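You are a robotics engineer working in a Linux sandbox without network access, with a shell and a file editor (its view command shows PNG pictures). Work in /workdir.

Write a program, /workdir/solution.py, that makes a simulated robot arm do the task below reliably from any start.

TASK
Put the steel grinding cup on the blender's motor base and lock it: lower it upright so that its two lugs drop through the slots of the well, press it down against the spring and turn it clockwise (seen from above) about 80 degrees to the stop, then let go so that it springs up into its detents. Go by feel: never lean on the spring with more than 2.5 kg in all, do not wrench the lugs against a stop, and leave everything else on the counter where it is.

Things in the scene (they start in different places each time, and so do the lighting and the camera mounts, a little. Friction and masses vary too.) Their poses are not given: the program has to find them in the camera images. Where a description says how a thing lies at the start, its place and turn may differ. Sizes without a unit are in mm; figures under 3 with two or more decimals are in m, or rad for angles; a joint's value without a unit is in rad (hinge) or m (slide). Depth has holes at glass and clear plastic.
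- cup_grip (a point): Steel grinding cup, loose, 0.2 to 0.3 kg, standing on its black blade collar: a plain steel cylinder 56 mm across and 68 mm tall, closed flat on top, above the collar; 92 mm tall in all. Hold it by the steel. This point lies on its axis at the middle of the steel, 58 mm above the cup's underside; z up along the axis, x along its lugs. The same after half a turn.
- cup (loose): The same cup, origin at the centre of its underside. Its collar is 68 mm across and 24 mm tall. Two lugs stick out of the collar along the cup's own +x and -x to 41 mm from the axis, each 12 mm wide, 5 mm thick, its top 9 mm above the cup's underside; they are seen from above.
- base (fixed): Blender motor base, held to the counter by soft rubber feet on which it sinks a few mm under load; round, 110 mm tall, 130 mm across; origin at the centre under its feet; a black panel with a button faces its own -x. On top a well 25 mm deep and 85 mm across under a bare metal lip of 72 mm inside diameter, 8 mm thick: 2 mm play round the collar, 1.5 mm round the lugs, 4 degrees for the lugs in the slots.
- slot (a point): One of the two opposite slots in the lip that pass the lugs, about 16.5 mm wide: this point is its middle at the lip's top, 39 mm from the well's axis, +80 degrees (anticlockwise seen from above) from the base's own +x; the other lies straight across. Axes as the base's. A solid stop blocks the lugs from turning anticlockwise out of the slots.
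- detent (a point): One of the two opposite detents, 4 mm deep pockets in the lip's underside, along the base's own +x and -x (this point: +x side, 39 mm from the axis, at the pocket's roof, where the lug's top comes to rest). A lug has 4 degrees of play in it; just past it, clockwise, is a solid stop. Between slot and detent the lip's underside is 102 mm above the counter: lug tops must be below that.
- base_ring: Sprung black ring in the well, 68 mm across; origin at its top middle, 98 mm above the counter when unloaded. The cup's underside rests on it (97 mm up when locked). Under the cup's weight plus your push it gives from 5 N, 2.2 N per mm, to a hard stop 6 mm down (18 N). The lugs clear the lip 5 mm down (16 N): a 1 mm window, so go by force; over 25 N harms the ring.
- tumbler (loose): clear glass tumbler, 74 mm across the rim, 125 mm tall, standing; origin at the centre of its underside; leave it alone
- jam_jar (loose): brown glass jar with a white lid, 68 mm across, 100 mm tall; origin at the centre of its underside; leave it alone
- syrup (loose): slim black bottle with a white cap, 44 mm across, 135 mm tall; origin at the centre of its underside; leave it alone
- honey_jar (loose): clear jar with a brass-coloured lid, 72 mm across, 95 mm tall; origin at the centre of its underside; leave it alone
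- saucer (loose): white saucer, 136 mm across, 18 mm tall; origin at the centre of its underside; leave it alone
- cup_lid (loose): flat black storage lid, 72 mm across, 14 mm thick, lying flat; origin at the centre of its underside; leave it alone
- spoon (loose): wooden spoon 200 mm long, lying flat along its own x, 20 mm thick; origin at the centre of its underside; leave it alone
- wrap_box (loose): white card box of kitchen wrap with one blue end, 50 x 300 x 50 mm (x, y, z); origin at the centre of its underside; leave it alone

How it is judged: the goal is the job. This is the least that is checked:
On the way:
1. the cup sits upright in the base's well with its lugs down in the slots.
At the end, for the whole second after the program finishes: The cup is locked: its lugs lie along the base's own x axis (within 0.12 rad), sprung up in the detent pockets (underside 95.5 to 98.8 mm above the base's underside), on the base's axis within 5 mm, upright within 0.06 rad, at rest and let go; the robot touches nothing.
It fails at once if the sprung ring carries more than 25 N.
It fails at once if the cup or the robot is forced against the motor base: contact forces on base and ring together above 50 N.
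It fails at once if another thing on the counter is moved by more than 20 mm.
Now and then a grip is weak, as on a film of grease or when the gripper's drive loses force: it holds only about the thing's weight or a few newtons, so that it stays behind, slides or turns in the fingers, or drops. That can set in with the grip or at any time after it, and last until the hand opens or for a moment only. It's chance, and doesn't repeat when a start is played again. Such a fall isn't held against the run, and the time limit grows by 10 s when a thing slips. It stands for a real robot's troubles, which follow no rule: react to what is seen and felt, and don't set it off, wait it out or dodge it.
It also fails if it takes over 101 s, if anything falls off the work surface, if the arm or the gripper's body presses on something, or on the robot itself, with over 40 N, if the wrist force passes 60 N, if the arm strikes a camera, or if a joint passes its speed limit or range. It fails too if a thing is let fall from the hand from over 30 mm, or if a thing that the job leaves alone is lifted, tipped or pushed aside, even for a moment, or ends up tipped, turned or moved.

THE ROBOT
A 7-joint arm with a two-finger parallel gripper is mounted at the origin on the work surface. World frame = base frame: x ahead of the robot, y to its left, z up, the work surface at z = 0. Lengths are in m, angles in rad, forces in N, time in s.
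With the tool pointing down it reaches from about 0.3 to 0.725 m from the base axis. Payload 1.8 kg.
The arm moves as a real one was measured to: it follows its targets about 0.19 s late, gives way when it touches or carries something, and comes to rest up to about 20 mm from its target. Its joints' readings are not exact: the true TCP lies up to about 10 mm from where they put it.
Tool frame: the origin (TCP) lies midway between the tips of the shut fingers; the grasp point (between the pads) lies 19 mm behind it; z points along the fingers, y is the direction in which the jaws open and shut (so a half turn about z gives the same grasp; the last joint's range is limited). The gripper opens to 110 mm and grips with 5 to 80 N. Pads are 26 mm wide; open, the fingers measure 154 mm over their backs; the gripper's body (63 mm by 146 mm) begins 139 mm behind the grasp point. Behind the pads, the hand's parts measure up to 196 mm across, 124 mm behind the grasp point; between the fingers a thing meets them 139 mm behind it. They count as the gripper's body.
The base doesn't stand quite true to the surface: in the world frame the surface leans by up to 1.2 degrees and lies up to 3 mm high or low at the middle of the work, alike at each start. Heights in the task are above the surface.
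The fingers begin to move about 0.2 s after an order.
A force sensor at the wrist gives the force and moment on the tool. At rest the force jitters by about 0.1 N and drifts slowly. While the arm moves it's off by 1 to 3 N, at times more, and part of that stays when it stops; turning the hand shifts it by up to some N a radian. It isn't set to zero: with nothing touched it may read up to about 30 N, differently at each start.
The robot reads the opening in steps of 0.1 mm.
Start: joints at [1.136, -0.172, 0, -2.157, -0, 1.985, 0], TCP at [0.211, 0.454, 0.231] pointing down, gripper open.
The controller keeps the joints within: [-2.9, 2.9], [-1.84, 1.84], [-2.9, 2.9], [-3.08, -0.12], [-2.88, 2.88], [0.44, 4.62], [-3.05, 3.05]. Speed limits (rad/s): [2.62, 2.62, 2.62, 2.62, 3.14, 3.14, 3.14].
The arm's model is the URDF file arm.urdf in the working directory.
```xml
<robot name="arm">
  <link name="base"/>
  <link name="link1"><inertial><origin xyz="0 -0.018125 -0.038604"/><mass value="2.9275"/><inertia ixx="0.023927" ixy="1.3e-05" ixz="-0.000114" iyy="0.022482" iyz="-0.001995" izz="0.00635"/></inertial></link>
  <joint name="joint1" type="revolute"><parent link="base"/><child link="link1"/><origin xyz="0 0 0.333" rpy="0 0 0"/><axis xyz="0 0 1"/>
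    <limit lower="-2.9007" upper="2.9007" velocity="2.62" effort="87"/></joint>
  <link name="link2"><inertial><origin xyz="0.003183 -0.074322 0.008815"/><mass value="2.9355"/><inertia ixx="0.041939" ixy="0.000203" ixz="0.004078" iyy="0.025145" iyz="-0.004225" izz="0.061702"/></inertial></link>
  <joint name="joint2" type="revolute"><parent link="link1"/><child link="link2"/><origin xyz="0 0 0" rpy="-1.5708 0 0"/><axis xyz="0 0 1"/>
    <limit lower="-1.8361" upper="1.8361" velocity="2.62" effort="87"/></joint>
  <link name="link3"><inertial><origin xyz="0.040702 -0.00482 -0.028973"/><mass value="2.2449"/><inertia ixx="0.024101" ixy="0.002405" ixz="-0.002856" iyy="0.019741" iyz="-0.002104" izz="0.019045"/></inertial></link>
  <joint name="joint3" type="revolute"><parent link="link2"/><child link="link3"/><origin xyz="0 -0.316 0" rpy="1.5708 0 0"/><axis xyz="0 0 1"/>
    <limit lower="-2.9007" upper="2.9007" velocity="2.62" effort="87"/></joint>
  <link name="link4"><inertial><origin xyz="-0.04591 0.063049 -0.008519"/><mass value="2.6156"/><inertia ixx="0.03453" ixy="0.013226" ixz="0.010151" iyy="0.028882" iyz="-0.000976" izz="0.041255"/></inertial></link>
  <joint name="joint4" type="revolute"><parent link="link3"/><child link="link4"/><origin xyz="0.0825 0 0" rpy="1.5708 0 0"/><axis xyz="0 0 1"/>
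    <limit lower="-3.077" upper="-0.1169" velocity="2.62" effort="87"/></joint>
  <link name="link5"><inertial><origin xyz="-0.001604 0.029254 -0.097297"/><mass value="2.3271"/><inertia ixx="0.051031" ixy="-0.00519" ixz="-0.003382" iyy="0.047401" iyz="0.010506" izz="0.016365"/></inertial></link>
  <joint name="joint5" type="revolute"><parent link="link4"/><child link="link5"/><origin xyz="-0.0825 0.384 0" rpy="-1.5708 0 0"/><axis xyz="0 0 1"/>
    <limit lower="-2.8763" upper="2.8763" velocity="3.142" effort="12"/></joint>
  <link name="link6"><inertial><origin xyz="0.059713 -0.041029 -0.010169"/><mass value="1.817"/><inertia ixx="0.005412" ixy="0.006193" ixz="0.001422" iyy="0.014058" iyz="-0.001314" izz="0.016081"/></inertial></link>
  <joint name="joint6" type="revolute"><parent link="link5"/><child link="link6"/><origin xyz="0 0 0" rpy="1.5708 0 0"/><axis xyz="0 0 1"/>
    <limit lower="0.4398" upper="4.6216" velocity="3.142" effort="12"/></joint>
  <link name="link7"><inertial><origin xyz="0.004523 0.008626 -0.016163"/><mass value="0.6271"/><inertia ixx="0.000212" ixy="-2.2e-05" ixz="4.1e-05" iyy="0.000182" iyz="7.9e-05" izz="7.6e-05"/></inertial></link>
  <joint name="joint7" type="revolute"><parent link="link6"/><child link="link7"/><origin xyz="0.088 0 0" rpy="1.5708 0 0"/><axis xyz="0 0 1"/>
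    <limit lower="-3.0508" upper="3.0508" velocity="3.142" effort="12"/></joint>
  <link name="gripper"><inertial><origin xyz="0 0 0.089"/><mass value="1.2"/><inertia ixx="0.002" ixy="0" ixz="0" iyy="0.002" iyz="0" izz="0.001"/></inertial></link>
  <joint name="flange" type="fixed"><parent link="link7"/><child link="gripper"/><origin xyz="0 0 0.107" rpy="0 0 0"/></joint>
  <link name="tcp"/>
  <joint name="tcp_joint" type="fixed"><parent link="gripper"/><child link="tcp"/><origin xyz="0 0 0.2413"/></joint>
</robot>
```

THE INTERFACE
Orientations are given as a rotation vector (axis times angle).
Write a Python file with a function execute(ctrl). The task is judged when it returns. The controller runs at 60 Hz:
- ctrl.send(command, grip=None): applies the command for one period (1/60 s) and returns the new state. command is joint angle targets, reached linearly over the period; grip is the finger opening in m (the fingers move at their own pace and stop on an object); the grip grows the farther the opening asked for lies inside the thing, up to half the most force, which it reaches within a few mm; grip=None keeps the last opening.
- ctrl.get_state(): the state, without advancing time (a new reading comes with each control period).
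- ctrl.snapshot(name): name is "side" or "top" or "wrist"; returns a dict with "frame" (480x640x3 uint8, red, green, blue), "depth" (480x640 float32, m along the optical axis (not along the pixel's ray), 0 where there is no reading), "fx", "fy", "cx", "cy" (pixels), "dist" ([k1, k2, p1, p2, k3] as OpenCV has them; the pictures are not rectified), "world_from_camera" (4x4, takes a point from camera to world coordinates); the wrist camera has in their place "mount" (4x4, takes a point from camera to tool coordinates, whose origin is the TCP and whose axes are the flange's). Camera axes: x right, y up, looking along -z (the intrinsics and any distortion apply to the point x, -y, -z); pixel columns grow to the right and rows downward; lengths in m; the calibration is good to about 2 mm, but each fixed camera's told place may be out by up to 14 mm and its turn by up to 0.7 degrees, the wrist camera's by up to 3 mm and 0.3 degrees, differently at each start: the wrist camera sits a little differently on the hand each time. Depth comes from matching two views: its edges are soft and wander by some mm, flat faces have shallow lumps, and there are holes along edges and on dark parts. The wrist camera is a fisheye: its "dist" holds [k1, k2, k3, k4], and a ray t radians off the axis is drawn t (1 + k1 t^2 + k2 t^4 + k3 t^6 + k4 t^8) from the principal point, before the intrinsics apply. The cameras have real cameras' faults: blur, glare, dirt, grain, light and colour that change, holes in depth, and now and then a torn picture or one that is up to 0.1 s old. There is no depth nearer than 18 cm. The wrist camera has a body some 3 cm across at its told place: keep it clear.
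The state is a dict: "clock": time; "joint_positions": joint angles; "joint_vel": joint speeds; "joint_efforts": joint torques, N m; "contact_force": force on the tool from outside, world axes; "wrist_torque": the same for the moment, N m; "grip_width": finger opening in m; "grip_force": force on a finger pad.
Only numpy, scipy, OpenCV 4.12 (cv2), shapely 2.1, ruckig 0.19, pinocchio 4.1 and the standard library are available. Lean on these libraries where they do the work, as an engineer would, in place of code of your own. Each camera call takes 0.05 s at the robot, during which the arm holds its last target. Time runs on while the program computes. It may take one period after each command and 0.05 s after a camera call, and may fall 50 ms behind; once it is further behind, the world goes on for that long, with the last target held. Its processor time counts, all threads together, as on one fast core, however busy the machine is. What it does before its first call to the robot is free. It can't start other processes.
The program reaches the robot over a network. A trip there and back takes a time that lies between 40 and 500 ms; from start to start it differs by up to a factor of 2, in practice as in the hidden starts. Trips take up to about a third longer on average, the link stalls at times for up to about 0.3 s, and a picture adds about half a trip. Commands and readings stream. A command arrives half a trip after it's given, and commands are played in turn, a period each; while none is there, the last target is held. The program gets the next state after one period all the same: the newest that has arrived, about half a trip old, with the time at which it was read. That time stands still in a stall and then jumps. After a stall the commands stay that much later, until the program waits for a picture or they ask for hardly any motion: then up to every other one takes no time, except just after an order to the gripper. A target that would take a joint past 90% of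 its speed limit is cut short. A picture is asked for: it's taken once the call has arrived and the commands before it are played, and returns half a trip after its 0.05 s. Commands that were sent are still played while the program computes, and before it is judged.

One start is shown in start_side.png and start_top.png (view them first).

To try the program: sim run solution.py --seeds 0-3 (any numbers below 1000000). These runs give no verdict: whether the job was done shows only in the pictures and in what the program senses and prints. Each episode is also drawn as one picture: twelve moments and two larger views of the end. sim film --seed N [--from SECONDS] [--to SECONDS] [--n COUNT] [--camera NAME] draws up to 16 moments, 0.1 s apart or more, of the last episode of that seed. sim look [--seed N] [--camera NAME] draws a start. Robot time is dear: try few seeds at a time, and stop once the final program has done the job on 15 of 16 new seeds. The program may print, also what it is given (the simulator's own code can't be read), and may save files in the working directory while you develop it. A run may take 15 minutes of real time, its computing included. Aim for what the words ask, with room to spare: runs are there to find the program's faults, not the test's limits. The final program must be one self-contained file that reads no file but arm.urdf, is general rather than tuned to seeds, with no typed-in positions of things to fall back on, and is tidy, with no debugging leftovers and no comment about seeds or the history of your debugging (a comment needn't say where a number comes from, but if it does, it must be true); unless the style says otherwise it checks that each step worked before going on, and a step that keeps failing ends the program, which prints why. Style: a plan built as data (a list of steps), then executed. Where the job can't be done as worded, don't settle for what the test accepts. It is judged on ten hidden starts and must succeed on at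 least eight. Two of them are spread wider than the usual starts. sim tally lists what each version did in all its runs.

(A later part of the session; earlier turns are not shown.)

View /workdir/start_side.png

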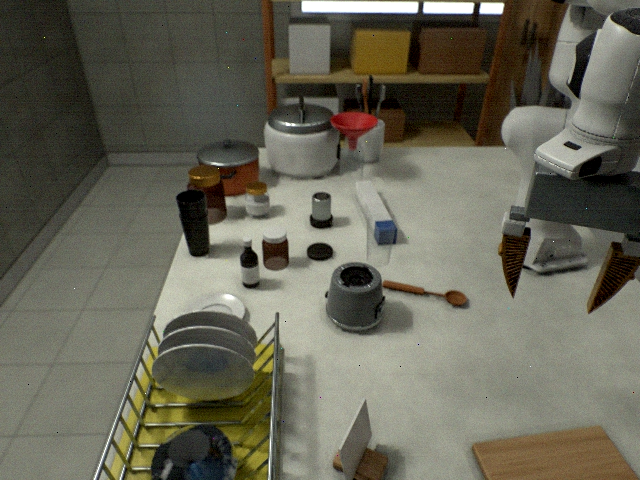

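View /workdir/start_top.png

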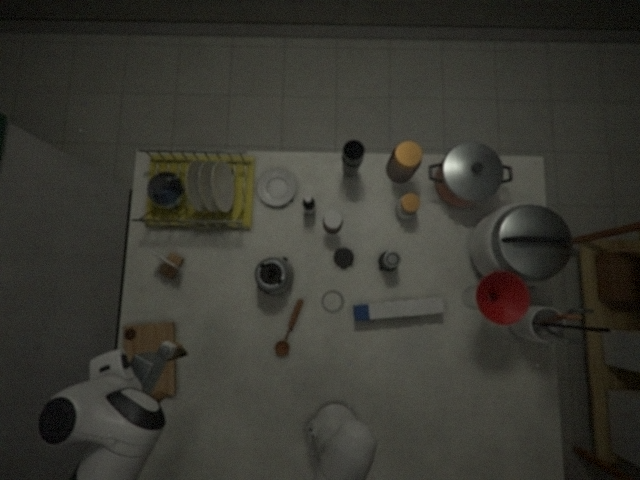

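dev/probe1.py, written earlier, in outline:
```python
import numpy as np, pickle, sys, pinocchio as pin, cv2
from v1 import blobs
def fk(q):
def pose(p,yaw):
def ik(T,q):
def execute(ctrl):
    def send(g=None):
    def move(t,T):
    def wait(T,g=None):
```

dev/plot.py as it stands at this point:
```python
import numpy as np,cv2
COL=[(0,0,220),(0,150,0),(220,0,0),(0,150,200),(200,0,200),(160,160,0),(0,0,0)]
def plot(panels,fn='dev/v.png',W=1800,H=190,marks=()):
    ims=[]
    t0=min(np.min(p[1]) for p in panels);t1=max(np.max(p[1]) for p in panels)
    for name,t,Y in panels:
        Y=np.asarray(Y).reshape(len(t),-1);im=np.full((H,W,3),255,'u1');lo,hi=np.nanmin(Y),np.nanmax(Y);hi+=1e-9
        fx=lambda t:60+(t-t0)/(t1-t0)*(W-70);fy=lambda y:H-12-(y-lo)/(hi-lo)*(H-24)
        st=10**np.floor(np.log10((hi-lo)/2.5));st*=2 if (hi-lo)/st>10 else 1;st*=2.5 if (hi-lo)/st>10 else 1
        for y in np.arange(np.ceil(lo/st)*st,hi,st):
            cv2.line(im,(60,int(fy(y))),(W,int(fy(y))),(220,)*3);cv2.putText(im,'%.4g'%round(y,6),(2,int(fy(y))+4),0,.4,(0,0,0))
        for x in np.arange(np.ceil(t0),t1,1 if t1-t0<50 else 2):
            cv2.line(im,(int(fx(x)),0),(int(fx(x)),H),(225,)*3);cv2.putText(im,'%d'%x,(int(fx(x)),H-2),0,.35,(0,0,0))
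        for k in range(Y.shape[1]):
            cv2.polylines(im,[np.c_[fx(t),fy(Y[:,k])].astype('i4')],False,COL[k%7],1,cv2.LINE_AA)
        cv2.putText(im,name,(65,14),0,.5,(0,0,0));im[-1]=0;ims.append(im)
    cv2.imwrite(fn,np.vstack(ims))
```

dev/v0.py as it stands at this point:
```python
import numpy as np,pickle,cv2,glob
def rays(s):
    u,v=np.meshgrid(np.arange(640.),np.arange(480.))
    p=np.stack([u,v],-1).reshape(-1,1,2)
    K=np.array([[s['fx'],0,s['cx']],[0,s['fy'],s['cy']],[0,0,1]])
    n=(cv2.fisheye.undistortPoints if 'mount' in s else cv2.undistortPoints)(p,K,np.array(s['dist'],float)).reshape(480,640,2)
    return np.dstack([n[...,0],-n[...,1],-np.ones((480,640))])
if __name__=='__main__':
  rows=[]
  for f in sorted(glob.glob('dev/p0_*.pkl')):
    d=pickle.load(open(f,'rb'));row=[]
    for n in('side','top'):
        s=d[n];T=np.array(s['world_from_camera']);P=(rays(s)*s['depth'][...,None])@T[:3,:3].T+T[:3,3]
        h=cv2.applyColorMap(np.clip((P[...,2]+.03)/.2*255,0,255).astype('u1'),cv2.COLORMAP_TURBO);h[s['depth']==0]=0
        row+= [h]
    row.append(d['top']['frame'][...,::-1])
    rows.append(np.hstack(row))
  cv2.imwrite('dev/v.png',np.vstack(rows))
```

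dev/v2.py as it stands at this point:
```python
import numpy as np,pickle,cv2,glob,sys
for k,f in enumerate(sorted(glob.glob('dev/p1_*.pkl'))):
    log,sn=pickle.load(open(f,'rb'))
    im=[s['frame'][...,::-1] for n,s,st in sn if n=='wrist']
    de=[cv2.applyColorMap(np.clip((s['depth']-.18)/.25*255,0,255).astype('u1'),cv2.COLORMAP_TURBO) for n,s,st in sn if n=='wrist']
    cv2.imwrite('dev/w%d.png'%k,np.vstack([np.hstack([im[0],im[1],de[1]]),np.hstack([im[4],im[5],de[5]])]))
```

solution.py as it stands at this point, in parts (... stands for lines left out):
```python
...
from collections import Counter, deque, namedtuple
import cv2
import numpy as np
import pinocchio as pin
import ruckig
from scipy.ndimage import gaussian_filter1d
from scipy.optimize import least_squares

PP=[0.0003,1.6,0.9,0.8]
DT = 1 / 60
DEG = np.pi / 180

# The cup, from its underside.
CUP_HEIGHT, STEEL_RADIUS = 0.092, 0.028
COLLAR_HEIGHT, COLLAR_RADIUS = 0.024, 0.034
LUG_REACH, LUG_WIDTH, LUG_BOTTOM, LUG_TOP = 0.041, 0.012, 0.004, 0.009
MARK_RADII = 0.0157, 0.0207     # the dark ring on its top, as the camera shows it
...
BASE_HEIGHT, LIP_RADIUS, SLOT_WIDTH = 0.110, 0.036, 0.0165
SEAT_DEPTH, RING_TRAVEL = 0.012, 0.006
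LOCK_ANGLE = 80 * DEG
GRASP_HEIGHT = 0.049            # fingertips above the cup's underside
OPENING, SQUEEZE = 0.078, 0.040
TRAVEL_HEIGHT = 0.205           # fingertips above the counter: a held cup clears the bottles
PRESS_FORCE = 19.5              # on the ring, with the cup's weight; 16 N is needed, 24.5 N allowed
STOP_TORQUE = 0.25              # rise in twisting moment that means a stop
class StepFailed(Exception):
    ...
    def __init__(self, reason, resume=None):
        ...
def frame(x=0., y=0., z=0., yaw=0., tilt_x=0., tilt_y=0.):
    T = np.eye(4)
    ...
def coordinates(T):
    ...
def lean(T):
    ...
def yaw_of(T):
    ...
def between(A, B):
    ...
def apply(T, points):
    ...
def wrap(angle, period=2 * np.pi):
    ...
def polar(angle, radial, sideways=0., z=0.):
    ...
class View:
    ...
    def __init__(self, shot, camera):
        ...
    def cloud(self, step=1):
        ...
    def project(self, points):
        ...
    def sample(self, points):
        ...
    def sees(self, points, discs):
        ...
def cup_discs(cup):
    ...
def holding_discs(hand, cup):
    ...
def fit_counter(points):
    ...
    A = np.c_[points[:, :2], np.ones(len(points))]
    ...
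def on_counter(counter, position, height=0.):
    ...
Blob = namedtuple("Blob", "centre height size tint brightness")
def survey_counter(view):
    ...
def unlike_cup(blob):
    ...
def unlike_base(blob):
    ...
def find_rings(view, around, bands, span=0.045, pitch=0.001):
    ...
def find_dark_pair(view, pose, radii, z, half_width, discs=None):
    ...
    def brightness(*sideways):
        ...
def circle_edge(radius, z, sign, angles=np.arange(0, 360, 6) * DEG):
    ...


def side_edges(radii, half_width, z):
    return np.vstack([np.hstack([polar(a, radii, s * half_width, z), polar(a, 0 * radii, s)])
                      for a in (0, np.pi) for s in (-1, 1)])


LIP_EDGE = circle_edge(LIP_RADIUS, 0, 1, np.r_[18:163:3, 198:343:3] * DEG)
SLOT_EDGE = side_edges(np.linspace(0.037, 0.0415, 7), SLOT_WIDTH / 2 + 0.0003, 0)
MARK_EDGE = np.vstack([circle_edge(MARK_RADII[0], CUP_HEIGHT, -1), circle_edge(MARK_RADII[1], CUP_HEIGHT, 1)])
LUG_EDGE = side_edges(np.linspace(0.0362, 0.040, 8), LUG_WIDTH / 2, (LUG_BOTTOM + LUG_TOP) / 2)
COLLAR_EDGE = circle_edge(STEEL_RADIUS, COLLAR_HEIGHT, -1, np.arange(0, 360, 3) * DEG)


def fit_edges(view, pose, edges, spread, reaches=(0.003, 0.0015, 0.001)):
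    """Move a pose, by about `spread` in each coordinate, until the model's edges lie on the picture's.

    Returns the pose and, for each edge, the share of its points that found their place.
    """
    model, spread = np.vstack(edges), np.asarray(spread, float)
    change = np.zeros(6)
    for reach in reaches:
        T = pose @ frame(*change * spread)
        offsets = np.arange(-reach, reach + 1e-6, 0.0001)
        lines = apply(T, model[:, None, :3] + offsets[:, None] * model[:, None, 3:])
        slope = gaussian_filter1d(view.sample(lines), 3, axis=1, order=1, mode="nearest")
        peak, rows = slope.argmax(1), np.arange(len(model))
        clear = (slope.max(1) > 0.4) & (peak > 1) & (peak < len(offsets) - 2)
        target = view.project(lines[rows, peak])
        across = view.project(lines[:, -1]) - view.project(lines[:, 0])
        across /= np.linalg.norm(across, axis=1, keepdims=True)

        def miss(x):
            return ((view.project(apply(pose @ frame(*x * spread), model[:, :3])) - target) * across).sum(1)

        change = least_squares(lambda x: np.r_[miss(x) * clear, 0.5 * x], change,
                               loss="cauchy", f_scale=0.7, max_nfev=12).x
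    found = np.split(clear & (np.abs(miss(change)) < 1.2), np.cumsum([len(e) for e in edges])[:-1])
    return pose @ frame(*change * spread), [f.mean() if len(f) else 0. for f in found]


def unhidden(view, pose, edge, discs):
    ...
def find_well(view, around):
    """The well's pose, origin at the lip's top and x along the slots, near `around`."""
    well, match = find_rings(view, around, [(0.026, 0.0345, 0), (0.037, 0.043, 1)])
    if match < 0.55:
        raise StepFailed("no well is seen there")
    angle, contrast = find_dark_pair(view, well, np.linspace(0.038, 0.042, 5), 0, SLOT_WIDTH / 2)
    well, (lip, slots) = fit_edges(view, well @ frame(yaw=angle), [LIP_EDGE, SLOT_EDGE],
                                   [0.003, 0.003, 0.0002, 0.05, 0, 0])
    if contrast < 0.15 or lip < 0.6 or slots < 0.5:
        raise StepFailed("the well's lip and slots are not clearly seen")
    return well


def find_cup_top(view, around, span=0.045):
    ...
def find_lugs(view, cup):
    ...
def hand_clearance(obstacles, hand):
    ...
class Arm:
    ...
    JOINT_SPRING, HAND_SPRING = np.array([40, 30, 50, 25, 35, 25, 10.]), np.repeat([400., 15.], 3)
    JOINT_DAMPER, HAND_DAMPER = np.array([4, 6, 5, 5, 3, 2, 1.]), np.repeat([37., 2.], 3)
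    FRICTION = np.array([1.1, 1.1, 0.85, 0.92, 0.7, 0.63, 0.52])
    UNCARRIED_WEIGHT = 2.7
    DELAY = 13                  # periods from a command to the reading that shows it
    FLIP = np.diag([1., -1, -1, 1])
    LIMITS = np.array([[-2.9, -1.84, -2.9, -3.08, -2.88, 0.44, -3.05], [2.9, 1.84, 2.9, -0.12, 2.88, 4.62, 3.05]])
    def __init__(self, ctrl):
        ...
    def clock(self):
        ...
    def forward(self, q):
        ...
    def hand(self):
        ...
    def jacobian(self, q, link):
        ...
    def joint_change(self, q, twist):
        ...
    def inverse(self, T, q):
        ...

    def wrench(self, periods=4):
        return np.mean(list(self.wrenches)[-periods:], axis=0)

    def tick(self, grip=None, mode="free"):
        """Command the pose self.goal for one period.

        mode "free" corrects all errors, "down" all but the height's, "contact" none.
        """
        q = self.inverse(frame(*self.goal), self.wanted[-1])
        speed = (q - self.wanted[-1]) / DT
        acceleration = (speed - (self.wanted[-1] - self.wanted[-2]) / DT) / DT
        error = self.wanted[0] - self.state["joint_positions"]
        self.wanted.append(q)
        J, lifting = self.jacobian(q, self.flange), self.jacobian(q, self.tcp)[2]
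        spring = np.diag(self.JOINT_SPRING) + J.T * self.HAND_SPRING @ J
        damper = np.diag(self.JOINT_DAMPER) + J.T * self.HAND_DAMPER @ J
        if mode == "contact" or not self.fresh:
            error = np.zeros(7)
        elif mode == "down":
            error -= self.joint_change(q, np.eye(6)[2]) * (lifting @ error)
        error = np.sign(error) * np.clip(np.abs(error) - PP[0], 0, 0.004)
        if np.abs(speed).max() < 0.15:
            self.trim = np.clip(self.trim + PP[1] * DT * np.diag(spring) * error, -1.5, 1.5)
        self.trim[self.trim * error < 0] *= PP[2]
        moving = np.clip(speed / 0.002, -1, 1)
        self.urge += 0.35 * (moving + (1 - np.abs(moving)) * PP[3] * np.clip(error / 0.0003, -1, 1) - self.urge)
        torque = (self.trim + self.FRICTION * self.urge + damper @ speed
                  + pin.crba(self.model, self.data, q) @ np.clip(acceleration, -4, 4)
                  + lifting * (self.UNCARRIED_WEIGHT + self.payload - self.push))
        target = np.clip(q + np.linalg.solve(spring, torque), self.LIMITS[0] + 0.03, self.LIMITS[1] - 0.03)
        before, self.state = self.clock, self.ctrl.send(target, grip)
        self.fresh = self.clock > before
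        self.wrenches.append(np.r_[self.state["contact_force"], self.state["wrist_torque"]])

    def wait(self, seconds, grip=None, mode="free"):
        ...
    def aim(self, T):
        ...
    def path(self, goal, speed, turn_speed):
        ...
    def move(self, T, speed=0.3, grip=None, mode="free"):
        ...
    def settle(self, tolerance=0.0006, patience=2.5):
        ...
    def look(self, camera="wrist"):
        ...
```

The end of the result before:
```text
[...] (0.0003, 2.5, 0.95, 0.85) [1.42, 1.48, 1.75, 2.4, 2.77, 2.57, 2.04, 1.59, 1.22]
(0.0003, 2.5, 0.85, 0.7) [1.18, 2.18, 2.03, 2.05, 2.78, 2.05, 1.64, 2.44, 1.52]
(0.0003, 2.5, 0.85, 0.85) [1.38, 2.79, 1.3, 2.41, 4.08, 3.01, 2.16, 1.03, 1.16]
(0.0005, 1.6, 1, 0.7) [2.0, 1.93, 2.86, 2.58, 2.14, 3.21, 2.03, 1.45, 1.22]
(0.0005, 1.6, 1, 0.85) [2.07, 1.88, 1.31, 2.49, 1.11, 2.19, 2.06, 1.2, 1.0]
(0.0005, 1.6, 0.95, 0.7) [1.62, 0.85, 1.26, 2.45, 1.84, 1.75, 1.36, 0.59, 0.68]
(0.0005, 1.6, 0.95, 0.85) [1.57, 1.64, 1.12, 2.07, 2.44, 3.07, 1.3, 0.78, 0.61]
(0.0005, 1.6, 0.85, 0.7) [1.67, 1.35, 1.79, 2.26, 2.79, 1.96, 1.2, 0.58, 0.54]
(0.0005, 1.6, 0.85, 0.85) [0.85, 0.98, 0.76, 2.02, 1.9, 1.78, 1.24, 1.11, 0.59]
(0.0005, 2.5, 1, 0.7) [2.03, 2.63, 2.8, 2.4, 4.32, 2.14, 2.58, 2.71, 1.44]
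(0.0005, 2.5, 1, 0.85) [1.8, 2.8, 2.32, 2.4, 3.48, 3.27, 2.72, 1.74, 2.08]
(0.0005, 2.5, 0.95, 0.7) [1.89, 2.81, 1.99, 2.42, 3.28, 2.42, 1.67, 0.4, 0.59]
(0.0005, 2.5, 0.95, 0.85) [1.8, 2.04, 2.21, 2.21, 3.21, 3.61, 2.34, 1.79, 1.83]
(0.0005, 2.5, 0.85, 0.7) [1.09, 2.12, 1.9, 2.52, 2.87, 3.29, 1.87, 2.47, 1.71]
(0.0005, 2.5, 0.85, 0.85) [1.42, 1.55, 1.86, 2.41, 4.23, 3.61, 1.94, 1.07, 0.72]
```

```bash
cd /workdir && sed -i 's/itertools.product(.*))):print/itertools.product([.0004],[.6,.9,1.2],[1,.96,.85],[.8,.9,.97]))):print/' dev/off2.py && OMP_NUM_THREADS=1 python3 dev/off2.py
```

```text
(0.0004, 0.6, 1, 0.8) [2.08, 1.04, 0.79, 2.65, 1.54, 1.55, 1.72, 0.93, 0.8]
(0.0004, 0.6, 1, 0.9) [1.59, 0.63, 0.77, 2.65, 1.0, 0.81, 1.24, 0.81, 0.21]
(0.0004, 0.6, 1, 0.97) [0.89, 0.59, 0.7, 1.98, 0.94, 1.08, 1.06, 0.55, 0.64]
(0.0004, 0.6, 0.96, 0.8) [1.39, 0.85, 1.64, 2.72, 1.55, 0.86, 1.07, 0.6, 0.55]
(0.0004, 0.6, 0.96, 0.9) [1.29, 0.66, 1.05, 2.31, 1.21, 0.84, 1.06, 0.54, 0.61]
(0.0004, 0.6, 0.96, 0.97) [0.86, 0.58, 0.59, 2.19, 1.24, 1.99, 1.06, 0.58, 0.63]
(0.0004, 0.6, 0.85, 0.8) [1.38, 0.83, 1.18, 2.51, 1.38, 1.39, 1.33, 0.67, 0.47]
(0.0004, 0.6, 0.85, 0.9) [1.26, 0.63, 0.8, 2.44, 1.36, 0.92, 1.05, 0.58, 0.55]
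(0.0004, 0.6, 0.85, 0.97) [0.9, 0.59, 0.73, 2.17, 1.39, 1.58, 1.1, 0.56, 0.54]
(0.0004, 0.9, 1, 0.8) [2.09, 1.1, 1.01, 2.54, 1.22, 1.21, 1.85, 0.94, 0.55]
(0.0004, 0.9, 1, 0.9) [1.65, 0.76, 0.76, 2.45, 1.62, 1.06, 1.37, 0.55, 0.3]
(0.0004, 0.9, 1, 0.97) [0.91, 0.68, 0.5, 2.32, 1.08, 0.95, 1.3, 0.58, 0.46]
(0.0004, 0.9, 0.96, 0.8) [1.15, 0.65, 0.67, 2.6, 1.81, 0.66, 1.12, 0.77, 0.62]
(0.0004, 0.9, 0.96, 0.9) [1.03, 0.58, 0.86, 2.45, 1.31, 0.66, 1.04, 0.56, 0.85]
(0.0004, 0.9, 0.96, 0.97) [0.81, 0.59, 0.84, 1.73, 0.58, 1.79, 1.15, 0.57, 0.7]
(0.0004, 0.9, 0.85, 0.8) [1.71, 0.62, 1.51, 2.5, 1.68, 1.08, 1.3, 0.66, 0.58]
(0.0004, 0.9, 0.85, 0.9) [0.89, 0.55, 0.97, 2.2, 0.7, 1.48, 1.1, 0.54, 0.6]
(0.0004, 0.9, 0.85, 0.97) [0.87, 0.58, 0.57, 2.04, 0.83, 1.39, 1.1, 0.57, 0.5]
(0.0004, 1.2, 1, 0.8) [2.2, 1.13, 1.95, 2.57, 1.83, 2.94, 1.75, 1.16, 0.46]
(0.0004, 1.2, 1, 0.9) [1.96, 1.19, 1.15, 2.36, 1.35, 2.49, 1.54, 0.56, 0.35]
(0.0004, 1.2, 1, 0.97) [1.43, 0.54, 0.45, 2.37, 1.15, 1.58, 1.49, 0.55, 0.49]
(0.0004, 1.2, 0.96, 0.8) [1.35, 0.94, 0.78, 2.52, 0.82, 1.87, 1.39, 0.57, 0.68]
(0.0004, 1.2, 0.96, 0.9) [0.92, 0.64, 0.52, 2.21, 0.97, 0.83, 1.45, 0.58, 0.95]
(0.0004, 1.2, 0.96, 0.97) [1.2, 1.04, 0.5, 1.39, 0.78, 1.6, 1.38, 0.53, 0.98]
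(0.0004, 1.2, 0.85, 0.8) [1.02, 0.58, 1.44, 2.39, 1.26, 1.35, 1.21, 0.56, 0.73]
(0.0004, 1.2, 0.85, 0.9) [1.43, 0.66, 0.75, 1.99, 1.26, 1.45, 1.2, 0.54, 0.53]
(0.0004, 1.2, 0.85, 0.97) [0.88, 0.51, 0.54, 1.85, 0.91, 1.89, 1.63, 0.55, 0.67]
```

```bash
cd /workdir && python3 - <<'E'
s=open('solution.py').read()
s=s.replace("PP=[0.0003,1.6,0.9,0.8]\n","").replace("PP[0]","0.0004").replace("PP[1]","0.8").replace("PP[2]","0.93").replace("PP[3]","0.95")
s=s.replace('''        if mode == "contact" or not self.fresh:
            error = np.zeros(7)
        elif mode == "down":
''','''        if not self.fresh:
            error = np.zeros(7)
        elif mode != "free":
''').replace("        if np.abs(speed).max() < 0.15:","        if mode != \"contact\" and np.abs(speed).max() < 0.15:")
s=s.replace('''mode "free" corrects all errors, "down" all but the height's, "contact" none.''','''Mode "free" corrects all errors and "down" all but the height's; "contact" is as "down",
        but never works against an error with more than the springs' own force.''')
s+='''

# ---------------------------------------------------------------- the job

class Job:
    """The steps of the plan, and what they have found out."""

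    def __init__(self, arm):
        self.arm = arm
        self.home = arm.hand()
        self.base_blob = self.cup_blobs = self.obstacles = None
        self.well = self.cup = None     # poses in the world
        self.held = None                # the cup's pose in the hand
        self.rest = None                # wrist reading with the cup hanging free
        self.seat = None                # hand height with the cup just touching the ring
        self.effort = 0.                # how hard the arm is told to press
        self.turned = 0.                # how far the cup has been turned, at most

    # Finding things

    def survey(self):
        _, blobs, self.obstacles = survey_counter(self.arm.look("top"))
        self.base_blob = min(blobs, key=unlike_base, default=None)
        self.cup_blobs = sorted((b for b in blobs if unlike_cup(b) < 8), key=unlike_cup)
        if not self.cup_blobs or unlike_base(self.base_blob) > 8:
            raise StepFailed("the top camera does not show both cup and base")

    def look_down_on(self, position, height):
        """A wrist picture from straight above a position, and the counter's frame under it."""
        bearing = np.arctan2(position[1], position[0])
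        reach = max(np.hypot(*position[:2]) - 0.067, 0.3)
        self.arm.move(frame(*polar(bearing, reach, 0, height), bearing))
        self.arm.settle(0.004)
        view = self.arm.look()
        _, points, valid = view.cloud(step=6)
        near = valid & (np.linalg.norm(points[..., :2] - position[:2], axis=2) < 0.22)
        return view, on_counter(fit_counter(points[near]), position)

    def locate_well(self):
        view, ground = self.look_down_on(self.base_blob.centre, TRAVEL_HEIGHT)
        self.well = find_well(view, ground @ frame(z=BASE_HEIGHT - 0.001))

    def locate_cup(self):
        blob = self.cup_blobs[0]
        view, ground = self.look_down_on(blob.centre, TRAVEL_HEIGHT)
        cup = find_cup_top(view, ground)
        if cup is None:
            self.cup_blobs = self.cup_blobs[1:] + [blob]
            raise StepFailed("that is not the cup")
        self.cup = find_lugs(view, cup)
        self.choose_grasp(self.obstacles + np.r_[cup[:2, 3] - blob.centre[:2], 0])

    def choose_grasp(self, obstacles):
        """Take the grasp that clears the neighbours and leaves a lug in the wrist camera's sight."""
        distance = np.linalg.norm(obstacles[:, :2] - self.cup[:2, 3], axis=1)
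        obstacles = obstacles[(distance > 0.05) & (distance < 0.16)]
        options = []
        for half_turn in (0, np.pi):
            for offset in np.arange(-50, 51, 10) * DEG:
                cup, held = self.cup @ frame(yaw=half_turn), frame(z=-GRASP_HEIGHT, yaw=offset)
                hand = cup @ np.linalg.inv(held)
                wrist = wrap(yaw_of(hand) - np.arctan2(hand[1, 3], hand[0, 3]))
                cramped = max(0.03 - hand_clearance(obstacles, hand), 0)
                options.append((cramped / 0.004 + abs(offset) + 0.2 * abs(wrist - 0.6) + 9 * (abs(wrist) > 2.5),
                                cup, held))
        _, self.cup, self.held = min(options, key=lambda option: option[0])

    def hand_for(self, cup):
        return cup @ np.linalg.inv(self.held)

    def fit_cup(self, view, cup, spread, lugs=True):
        """The cup's pose in a picture, starting from `cup`, whose top may be some way off."""
        body = cup_discs(cup)
        body[:, 3] -= 0.0015
        fingers = holding_discs(self.arm.hand(), cup)[-8:]
        edges = [MARK_EDGE, unhidden(view, cup, COLLAR_EDGE, np.vstack([body[4:], fingers]))]
        if lugs:
            edges.append(unhidden(view, cup, LUG_EDGE, np.vstack([cup_discs(cup), fingers])))
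        cup, found = fit_edges(view, cup, edges, spread)
        print("   cup fit", np.round(found, 2), np.round(coordinates(between(self.arm.hand(), cup)) * 1e3, 1))
        return cup, found

    # Picking up

    def reach_for_cup(self):
        arm = self.arm
        arm.move(self.hand_for(self.cup @ frame(z=0.105)), grip=OPENING)
        arm.settle(0.002)
        view = arm.look()
        cup = find_cup_top(view, self.cup, span=0.015)
        if cup is None:
            raise StepFailed("the cup is not where it was")
        cup = on_counter(self.cup, cup[:3, 3])
        self.cup, (_, _, lug) = self.fit_cup(view, cup, [0.002, 0.002, 0.001, 0.08, 0, 0])
        if lug < 0.4:
            raise StepFailed("the lug is not where it was")
        arm.move(self.hand_for(self.cup), speed=0.15)
        arm.settle(0.001)

    def close_hand(self):
        arm = self.arm
        widths = deque(maxlen=12)
        for n in range(150):
            arm.tick(SQUEEZE, "contact")
            if arm.fresh:
                widths.append(arm.state["grip_width"])
            if n > 30 and np.ptp(widths) < 0.0003 and widths[-1] < OPENING - 0.01:
                break
        if abs(widths[-1] - 2 * STEEL_RADIUS) > 0.01:
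            raise StepFailed(f"the fingers closed to {widths[-1] * 1e3:.0f} mm, not on the steel")

    def open_hand(self):
        arm = self.arm
        arm.payload = 0.
        for _ in range(120):
            arm.tick(OPENING, "contact")
            if arm.state["grip_width"] > OPENING - 0.004:
                break

    def measure_held(self, view, lugs=True):
        """Update the cup's pose in the hand; returns how it has moved there."""
        hand = self.arm.hand()
        cup = hand @ self.held
        top = find_cup_top(view, cup, span=0.012)
        if top is None:
            raise StepFailed("the cup is not in the hand")
        cup, _ = self.fit_cup(view, top, [0.002, 0.002, 0.003, 0.05 * lugs, 0.005, 0.005], lugs)
        before, self.held = self.held, between(hand, cup)
        return between(before, self.held)

    def grasp(self):
        self.close_hand()
        self.measure_held(self.arm.look())

    def lift(self):
        arm = self.arm
        arm.payload = 2.4
        arm.move(frame(*arm.goal) @ frame(z=0.02), speed=0.1)
        arm.settle(0.003)
        self.measure_held(arm.look())
        arm.move(self.hand_for(self.cup @ frame(z=TRAVEL_HEIGHT - GRASP_HEIGHT)))

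    # Seating

    def sight_well(self):
        """Measure the held cup and the well in one picture."""
        view = self.arm.look()
        self.measure_held(view, lugs=False)
        hand = self.arm.hand()
        discs = holding_discs(hand, hand @ self.held)
        edges = [unhidden(view, self.well, edge, discs) for edge in (LIP_EDGE, SLOT_EDGE)]
        well, found = fit_edges(view, self.well, edges, [0.003, 0.003, 0, 0.01, 0, 0], (0.005, 0.002, 0.001))
        print("   well fit", [len(e) for e in edges], np.round(found, 2), np.round(coordinates(between(self.well, well)) * 1e3, 1))
        if found[0] < 0.5:
            raise StepFailed("the lip is not seen past the cup")
        self.well = well

    def carry(self):
        hand = self.hand_for(self.well)
        if abs(wrap(yaw_of(hand) - np.arctan2(hand[1, 3], hand[0, 3]) - LOCK_ANGLE / 2)) > np.pi / 2:
            self.well = self.well @ frame(yaw=np.pi)
        self.arm.move(self.hand_for(self.well @ frame(z=TRAVEL_HEIGHT - GRASP_HEIGHT - BASE_HEIGHT)))
        self.arm.settle(0.002)
        self.sight_well()

    def line_up(self):
        self.arm.move(self.hand_for(self.well @ frame(z=0.008)), speed=0.1)
        self.arm.settle(0.001)
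        self.sight_well()
        self.arm.move(self.hand_for(self.well @ frame(z=0.006)), speed=0.02)
        self.arm.settle()

    def load(self, periods=6):
        """The force that carries the cup from below, and the moment that resists turning it clockwise."""
        return (self.arm.wrench(periods) - self.rest)[[2, 5]]

    def cup_depth(self):
        """How far the cup's underside is below the lip's top, if it has not moved in the hand."""
        return -between(self.well, self.arm.hand() @ self.held)[2, 3]

    def insert(self):
        arm = self.arm
        arm.wait(0.2)
        self.rest = arm.wrench(12)
        for _ in arm.path(arm.aim(self.hand_for(self.well @ frame(z=-SEAT_DEPTH - 0.008))), 0.012, 0.1):
            arm.tick(mode="down")
            if self.load()[0] > 3.5:
                break
        arm.wait(0.35, mode="contact")
        print("   touch", self.cup_depth(), self.load(), np.round(coordinates(between(self.well, arm.hand() @ self.held)) * 1e3, 1))
        if self.cup_depth() < SEAT_DEPTH - 0.004:
            raise StepFailed("the cup stands on the lip")
        self.seat = arm.aim(self.hand_for(self.well @ frame(z=-SEAT_DEPTH)))[2]
        self.effort = (self.seat - arm.goal[2]) / GIVE

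    # Locking

    def lean_on(self, force):
        """One period of bringing the ring's load to `force`. Returns whether it is there."""
        arm = self.arm
        short = force - self.load()[0]
        there = abs(short) < 1.
        if arm.fresh and not there:
            step = np.sign(short) * np.clip(abs(short), 2., 9.) * DT
            self.effort += step
            arm.push += 0.7 * step
            arm.goal[:3] -= self.well[:3, 2] * GIVE * step
        arm.tick(mode="contact")
        return there

    def bring_load_to(self, force):
        steady = 0
        for _ in range(420):
            steady = steady + 1 if self.lean_on(force) else 0
            if self.cup_depth() > SEAT_DEPTH + RING_TRAVEL + 0.012:
                raise StepFailed("the cup slides in the fingers")
            if steady > 20:
                print("   load", self.load(), self.cup_depth(), self.effort)
                return
        raise StepFailed("the load does not settle")

    def press(self):
        self.bring_load_to(PRESS_FORCE)

    def twist(self, angle, speed, limit):
        """Turn the pressed cup clockwise; stops early, returning True, if the moment passes the limit."""
        arm = self.arm
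        done = rate = 0.
        while angle - done > 1e-4:
            if arm.fresh:
                rate = min(rate + 1.5 * DT, speed, np.sqrt(2 * 1.5 * (angle - done)))
                step = min(rate * DT, angle - done)
                cup = frame(*arm.goal) @ self.held
                goal = coordinates(self.hand_for(cup @ frame(yaw=-step)))
                goal[3] = arm.goal[3] + wrap(goal[3] - arm.goal[3])
                arm.goal = goal
                done += step
                self.turned += step
            self.lean_on(PRESS_FORCE)
            if self.load()[1] > limit:
                return True
        return False

    def turn(self):
        if self.twist(10 * DEG, 0.06, 0.6):
            raise StepFailed("the lugs catch on the lip")
        if self.twist(64 * DEG, 0.5, 0.8):
            raise StepFailed("the cup jams on its way")
        self.twist(2 * DEG, 0.06, 0.8)
        drag = self.load(30)[1]
        stop = self.twist(18 * DEG, 0.06, drag + STOP_TORQUE)
        print("   stop", stop, drag, self.turned / DEG, (yaw_of(between(self.well, self.arm.hand() @ self.held))) / DEG)
        if not stop:
            raise StepFailed("no stop is felt")

    def release(self):
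        arm = self.arm
        goal = arm.goal.copy()
        goal[3] += wrap(yaw_of(arm.hand()) - goal[3]) + 2.5 * DEG
        for _ in arm.path(goal, 0.01, 0.15):
            arm.tick(mode="contact")
        self.bring_load_to(3.)
        arm.push = 0.
        arm.goal[2] = arm.hand()[2, 3]
        self.open_hand()
        arm.move(frame(*arm.goal) @ frame(z=0.075), speed=0.12)
        arm.settle(0.002)

    def inspect(self):
        view = self.arm.look()
        cup = find_cup_top(view, self.well @ frame(z=-0.013), span=0.015)
        print("   final", np.round(coordinates(between(self.well, cup)) * 1e3, 1))


GIVE = 0.0005
Step = namedtuple("Step", "name action resume tries")

PLAN = [Step(f.__name__, f, f.__name__, 1) for f in (Job.survey, Job.locate_well, Job.locate_cup, Job.reach_for_cup, Job.grasp, Job.lift, Job.carry, Job.line_up, Job.insert, Job.press, Job.turn, Job.release, Job.inspect)]


def execute(ctrl):
    job = Job(Arm(ctrl))
    names = [step.name for step in PLAN]
    failures = Counter()
    index = 0
    while index < len(PLAN):
        step = PLAN[index]
        print(f"{job.arm.clock:5.1f} s  {step.name}")
        try:
            step.action(job)
            index += 1
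        except StepFailed as failure:
            failures[step.name] += 1
            print(f"{job.arm.clock:5.1f} s  {step.name} failed: {failure}")
            if failures[step.name] >= step.tries:
                print("Giving up: the cup is not locked.")
                return
            index = names.index(failure.resume or step.resume)
    print("The cup is locked.")
'''
open('solution.py','w').write(s)
E
cat > dev/tail.py <<'E'

# ---- recording wrapper (development only)
import pickle as _pk, traceback as _tb
_exec=execute
class _Rec:
    def __init__(s,c): s.c=c;s.log=[];s.snaps=[];s.id=None
    def get_state(s): return s.c.get_state()
    def send(s,q,g=None):
        st=s.c.send(q,g);a=_ARM[0];s.log.append((q.copy(),a.goal.copy(),st,a.push,a.trim.copy()));return st
    def snapshot(s,n):
        x=s.c.snapshot(n);s.snaps.append((n,x,s.c.get_state()))
        if s.id is None:s.id=int(abs(np.array(x['world_from_camera'])[:3,3]).sum()*1e6)%100000
        return x
_ARM=[];_init=Arm.__init__
def _i(s,c):_ARM[:]=[s];_init(s,c)
Arm.__init__=_i
def execute(ctrl):
    r=_Rec(ctrl)
    try:_exec(r)
    except Exception:print(_tb.format_exc());raise
    finally:
        print('LOG',r.id);_pk.dump((r.log,r.snaps),open('dev/logs/%d.pkl'%r.id,'wb'))
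E
cat > dev/run.sh <<'E'
cd /workdir; mkdir -p dev/logs; cat solution.py $2 dev/tail.py > dev/rec.py; sim run dev/rec.py --seeds $1
E
cat > dev/t1.py <<'E'
import sys,pickle,glob,time;sys.path[:0]=['.','dev']
from solution import *
from probe1 import fk
np.set_printoptions(precision=4,suppress=True)
for f in glob.glob('dev/p0_*.pkl'):
    s=pickle.load(open(f,'rb'))['top'];t=time.time();c,b,o=survey_counter(View(s,s['world_from_camera']));print(time.time()-t,len(o))
    for x in b:print('  ',x.centre,round(unlike_cup(x),1),round(unlike_base(x),1))
for f in glob.glob('dev/p1_*.pkl'):
    log,sn=pickle.load(open(f,'rb'));s=sn[0][1];c,b,o=survey_counter(View(s,s['world_from_camera']))
    for i,(n,s,st) in enumerate(sn[2:]):
        t=time.time();v=View(s,fk(st['joint_positions'])@np.array(s['mount']));_,P,ok=v.cloud(6)
        p=min(b,key=unlike_base if i<4 else unlike_cup).centre
        g=on_counter(fit_counter(P[ok]),p)
        try:
            r=find_well(v,g@frame(z=.109)) if i<4 else find_cup_top(v,g)
            if i>=4 and r is not None:r=find_lugs(v,r)
            print(i,r is not None and coordinates(r),round(time.time()-t,2))
        except StepFailed as e:print(i,e)
E
OMP_NUM_THREADS=1 python3 dev/t1.py
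```

```text
0.19240570068359375 54927
   [0.7221 0.1136 0.1251] 9.9 15.6
   [0.6935 0.0249 0.1072] 4.4 9.4
   [ 0.63   -0.1518  0.1075] 11.9 1.6
   [ 0.4843 -0.6149  0.1478] 16.1 18.1
   [0.4576 0.2852 0.102 ] 0.9 11.9
   [ 0.4346 -0.4728  0.1523] 21.0 27.8
   [ 0.3652 -0.6301  0.1218] 18.1 6.6
   [ 0.3122 -0.6555  0.1175] 10.2 17.0
0.15512752532958984 59876
   [0.7459 0.1127 0.1094] 10.4 16.5
   [ 0.7177 -0.1481  0.0772] 6.7 13.4
   [ 0.6137 -0.4778  0.1262] 27.7 21.7
   [0.6686 0.0024 0.083 ] 4.0 9.3
   [ 0.5638 -0.235   0.0709] 1.1 11.7
   [0.4475 0.1255 0.0898] 12.6 1.1
   [ 0.4679 -0.5942  0.1249] 15.6 20.3
   [ 0.4258 -0.4588  0.1294] 20.1 27.0
   [ 0.3487 -0.5811  0.0982] 11.6 8.0
   [ 0.3398 -0.6533  0.1079] 11.2 12.0
0.15177202224731445 46982
   [ 0.7424 -0.1819  0.1012] 5.5 13.7
   [0.7176 0.1111 0.1241] 9.3 14.8
   [ 0.6593 -0.019   0.111 ] 5.0 9.3
   [ 0.5013 -0.1431  0.1088] 11.5 1.3
   [0.4912 0.3351 0.108 ] 2.4 12.3
   [ 0.4811 -0.6057  0.1564] 15.9 18.7
   [ 0.4269 -0.4687  0.1595] 18.4 25.2
   [ 0.3471 -0.621   0.1291] 18.8 8.7
0 [ 0.4611  0.1064  0.1187  1.3927  0.0068 -0.0156] 0.06
1 [ 0.4613  0.1079  0.1186  1.4006  0.007  -0.0159] 0.05
2 [ 0.4608  0.1062  0.1186  1.3986  0.0039 -0.017 ] 0.05
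3 [ 0.461   0.1059  0.1187  1.3915  0.0036 -0.017 ] 0.05
4 [ 0.5748 -0.254   0.0044  0.3853 -0.002  -0.0088] 0.06
5 [ 0.5753 -0.2529  0.0043  0.3866 -0.0021 -0.0097] 0.06
6 [ 0.574  -0.2547  0.0042  0.385  -0.0048 -0.0087] 0.06
7 [ 0.5739 -0.2553  0.0043  0.3835 -0.0053 -0.0086] 0.06
0 [ 0.5026 -0.1562  0.1143  0.7998  0.0023 -0.0112] 0.06
1 [ 0.5031 -0.155   0.1138  0.8     0.0026 -0.0116] 0.06
2 [ 0.505  -0.1561  0.1139  0.7998 -0.0013 -0.0077] 0.06
3 [ 0.5049 -0.1566  0.1134  0.8029 -0.0018 -0.0076] 0.06
4 False 0.02
5 False 0.02
6 False 0.02
7 False 0.02
```

```bash
cd /workdir && python3 - <<'E'
s=open('solution.py').read()
s=s.replace('''least_squares(lambda x: np.r_[miss(x) * clear, 0.5 * x], change,
                               loss="cauchy", f_scale=0.7, max_nfev=12).x''','''least_squares(lambda x: np.r_[np.arcsinh(2 * miss(x)) * clear, 2 * x], change, max_nfev=12).x''')
s=s.replace("[0.003, 0.003, 0.0002, 0.05, 0, 0]","[0.003, 0.003, 0, 0.05, 0, 0]").replace("circle_edge(LIP_RADIUS,","circle_edge(LIP_RADIUS + 0.0002,")
open('solution.py','w').write(s)
E
cat > dev/show.py <<'E'
import sys,pickle;sys.path[:0]=['.','dev']
from solution import *
from plot import plot
class C:
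    def get_state(s):return dict(joint_positions=np.array([1.136,-.172,0,-2.157,0,1.985,0]),clock=0)
A=Arm(C())
def load(i): return pickle.load(open('dev/logs/%s.pkl'%i,'rb'))
if __name__=='__main__':
  log,sn=load(sys.argv[1]);t0,t1=(map(float,sys.argv[2:4]) if len(sys.argv)>2 else (0,200))
  g=lambda k:np.array([l[2][k] for l in log]);t=g('clock');m=(t>=t0)&(t<=t1)
  H=[A.forward(q) for q in g('joint_positions')];X=np.array([coordinates(h) for h in H]);G=np.array([l[1] for l in log])
  E=np.array([coordinates(between(frame(*G[max(i-12,0)]),h)) for i,h in enumerate(H)])*1e3
  F=g('contact_force');M=g('wrist_torque')
  plot([('err xyz',t[m],E[m,:3].clip(-8,8)),('err yaw,tx,ty',t[m],E[m,3:].clip(-30,30)),('z,goal',t[m],np.c_[X[:,2],G[:,2]][m]*1e3),('yaw',t[m],np.unwrap(X[m,3])/DEG),('F,push',t[m],np.c_[F[m]-F[m][:5].mean(0),np.array([l[3] for l in log])[m]]),('M',t[m],M[m]-M[m][:5].mean(0)),('grip w,f',t[m],np.c_[g('grip_width')*1e3,g('grip_force')][m])],H=200)
  im=[s['frame'][...,::-1] for n,s,st in sn if n=='wrist' and t0<=st['clock']<=t1][:12];im=[cv2.normalize(i,None,0,255,cv2.NORM_MINMAX) for i in im];im+=[im[0]*0]*(-len(im)%3) if im else []
  if im:cv2.imwrite('dev/w.png',np.vstack([np.hstack(im[i:i+3]) for i in range(0,len(im),3)]))
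E
bash dev/run.sh 0
```

```text
seed 0: ran (50.6 s, 0.22 s of it while the program computed)
  peaks (forces smoothed over 0.04 s; joint_speed as a share of its limit): {'wrist_N': 18.39, 'joint_speed': 0.34}
  printed:
      0.0 s  survey
      0.2 s  locate_well
      4.3 s  locate_cup
      7.0 s  reach_for_cup
       cup fit [1. 1. 1.] [  -3.6    2.1 -154.5    1.9   -0.5    3. ]
     13.4 s  grasp
       cup fit [0.98 1.   1.  ] [ -2.1  -1.4 -48.8  10.5   3.7   9.9]
     14.3 s  lift
       cup fit [0.98 1.   1.  ] [ -2.3  -1.3 -48.7   8.2   4.6  12.5]
     16.7 s  carry
       cup fit [1. 1.] [ -2.2  -0.9 -48.7   8.2   8.1  11.8]
       well fit [33, 10] [1. 1.] [ 1.2 -1.2  0.  -0.3  0.   0. ]
     20.1 s  line_up
       cup fit [1. 1.] [ -2.1  -0.7 -48.7   8.1  10.3  11.3]
       well fit [30, 6] [1.   0.67] [1.2 0.1 0.  1.9 0.  0. ]
     25.8 s  insert
       touch 0.013848518468406602 [ 3.88074077 -0.01662308] [  0.5  -0.6 -13.8   0.2  -2.4  -1.2]
     28.7 s  press
       load [19.41409584  0.04441124] 0.026315196313387027 38.741867022823634
     33.0 s  turn
       stop True 0.297072017661807 83.40547950206484 -81.1567834469119
     41.3 s  release
       load [ 3.66970244 -0.01023854] 0.018705059180348028 17.53559800881919
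     48.8 s  inspect
       final [  0.4   1.2 -14.3   0.   -0.   -0. ]
    The cup is locked.
    LOG 95612
seed 0 drawn, picture: /workdir/pics/film_6_0.png
1 run
```

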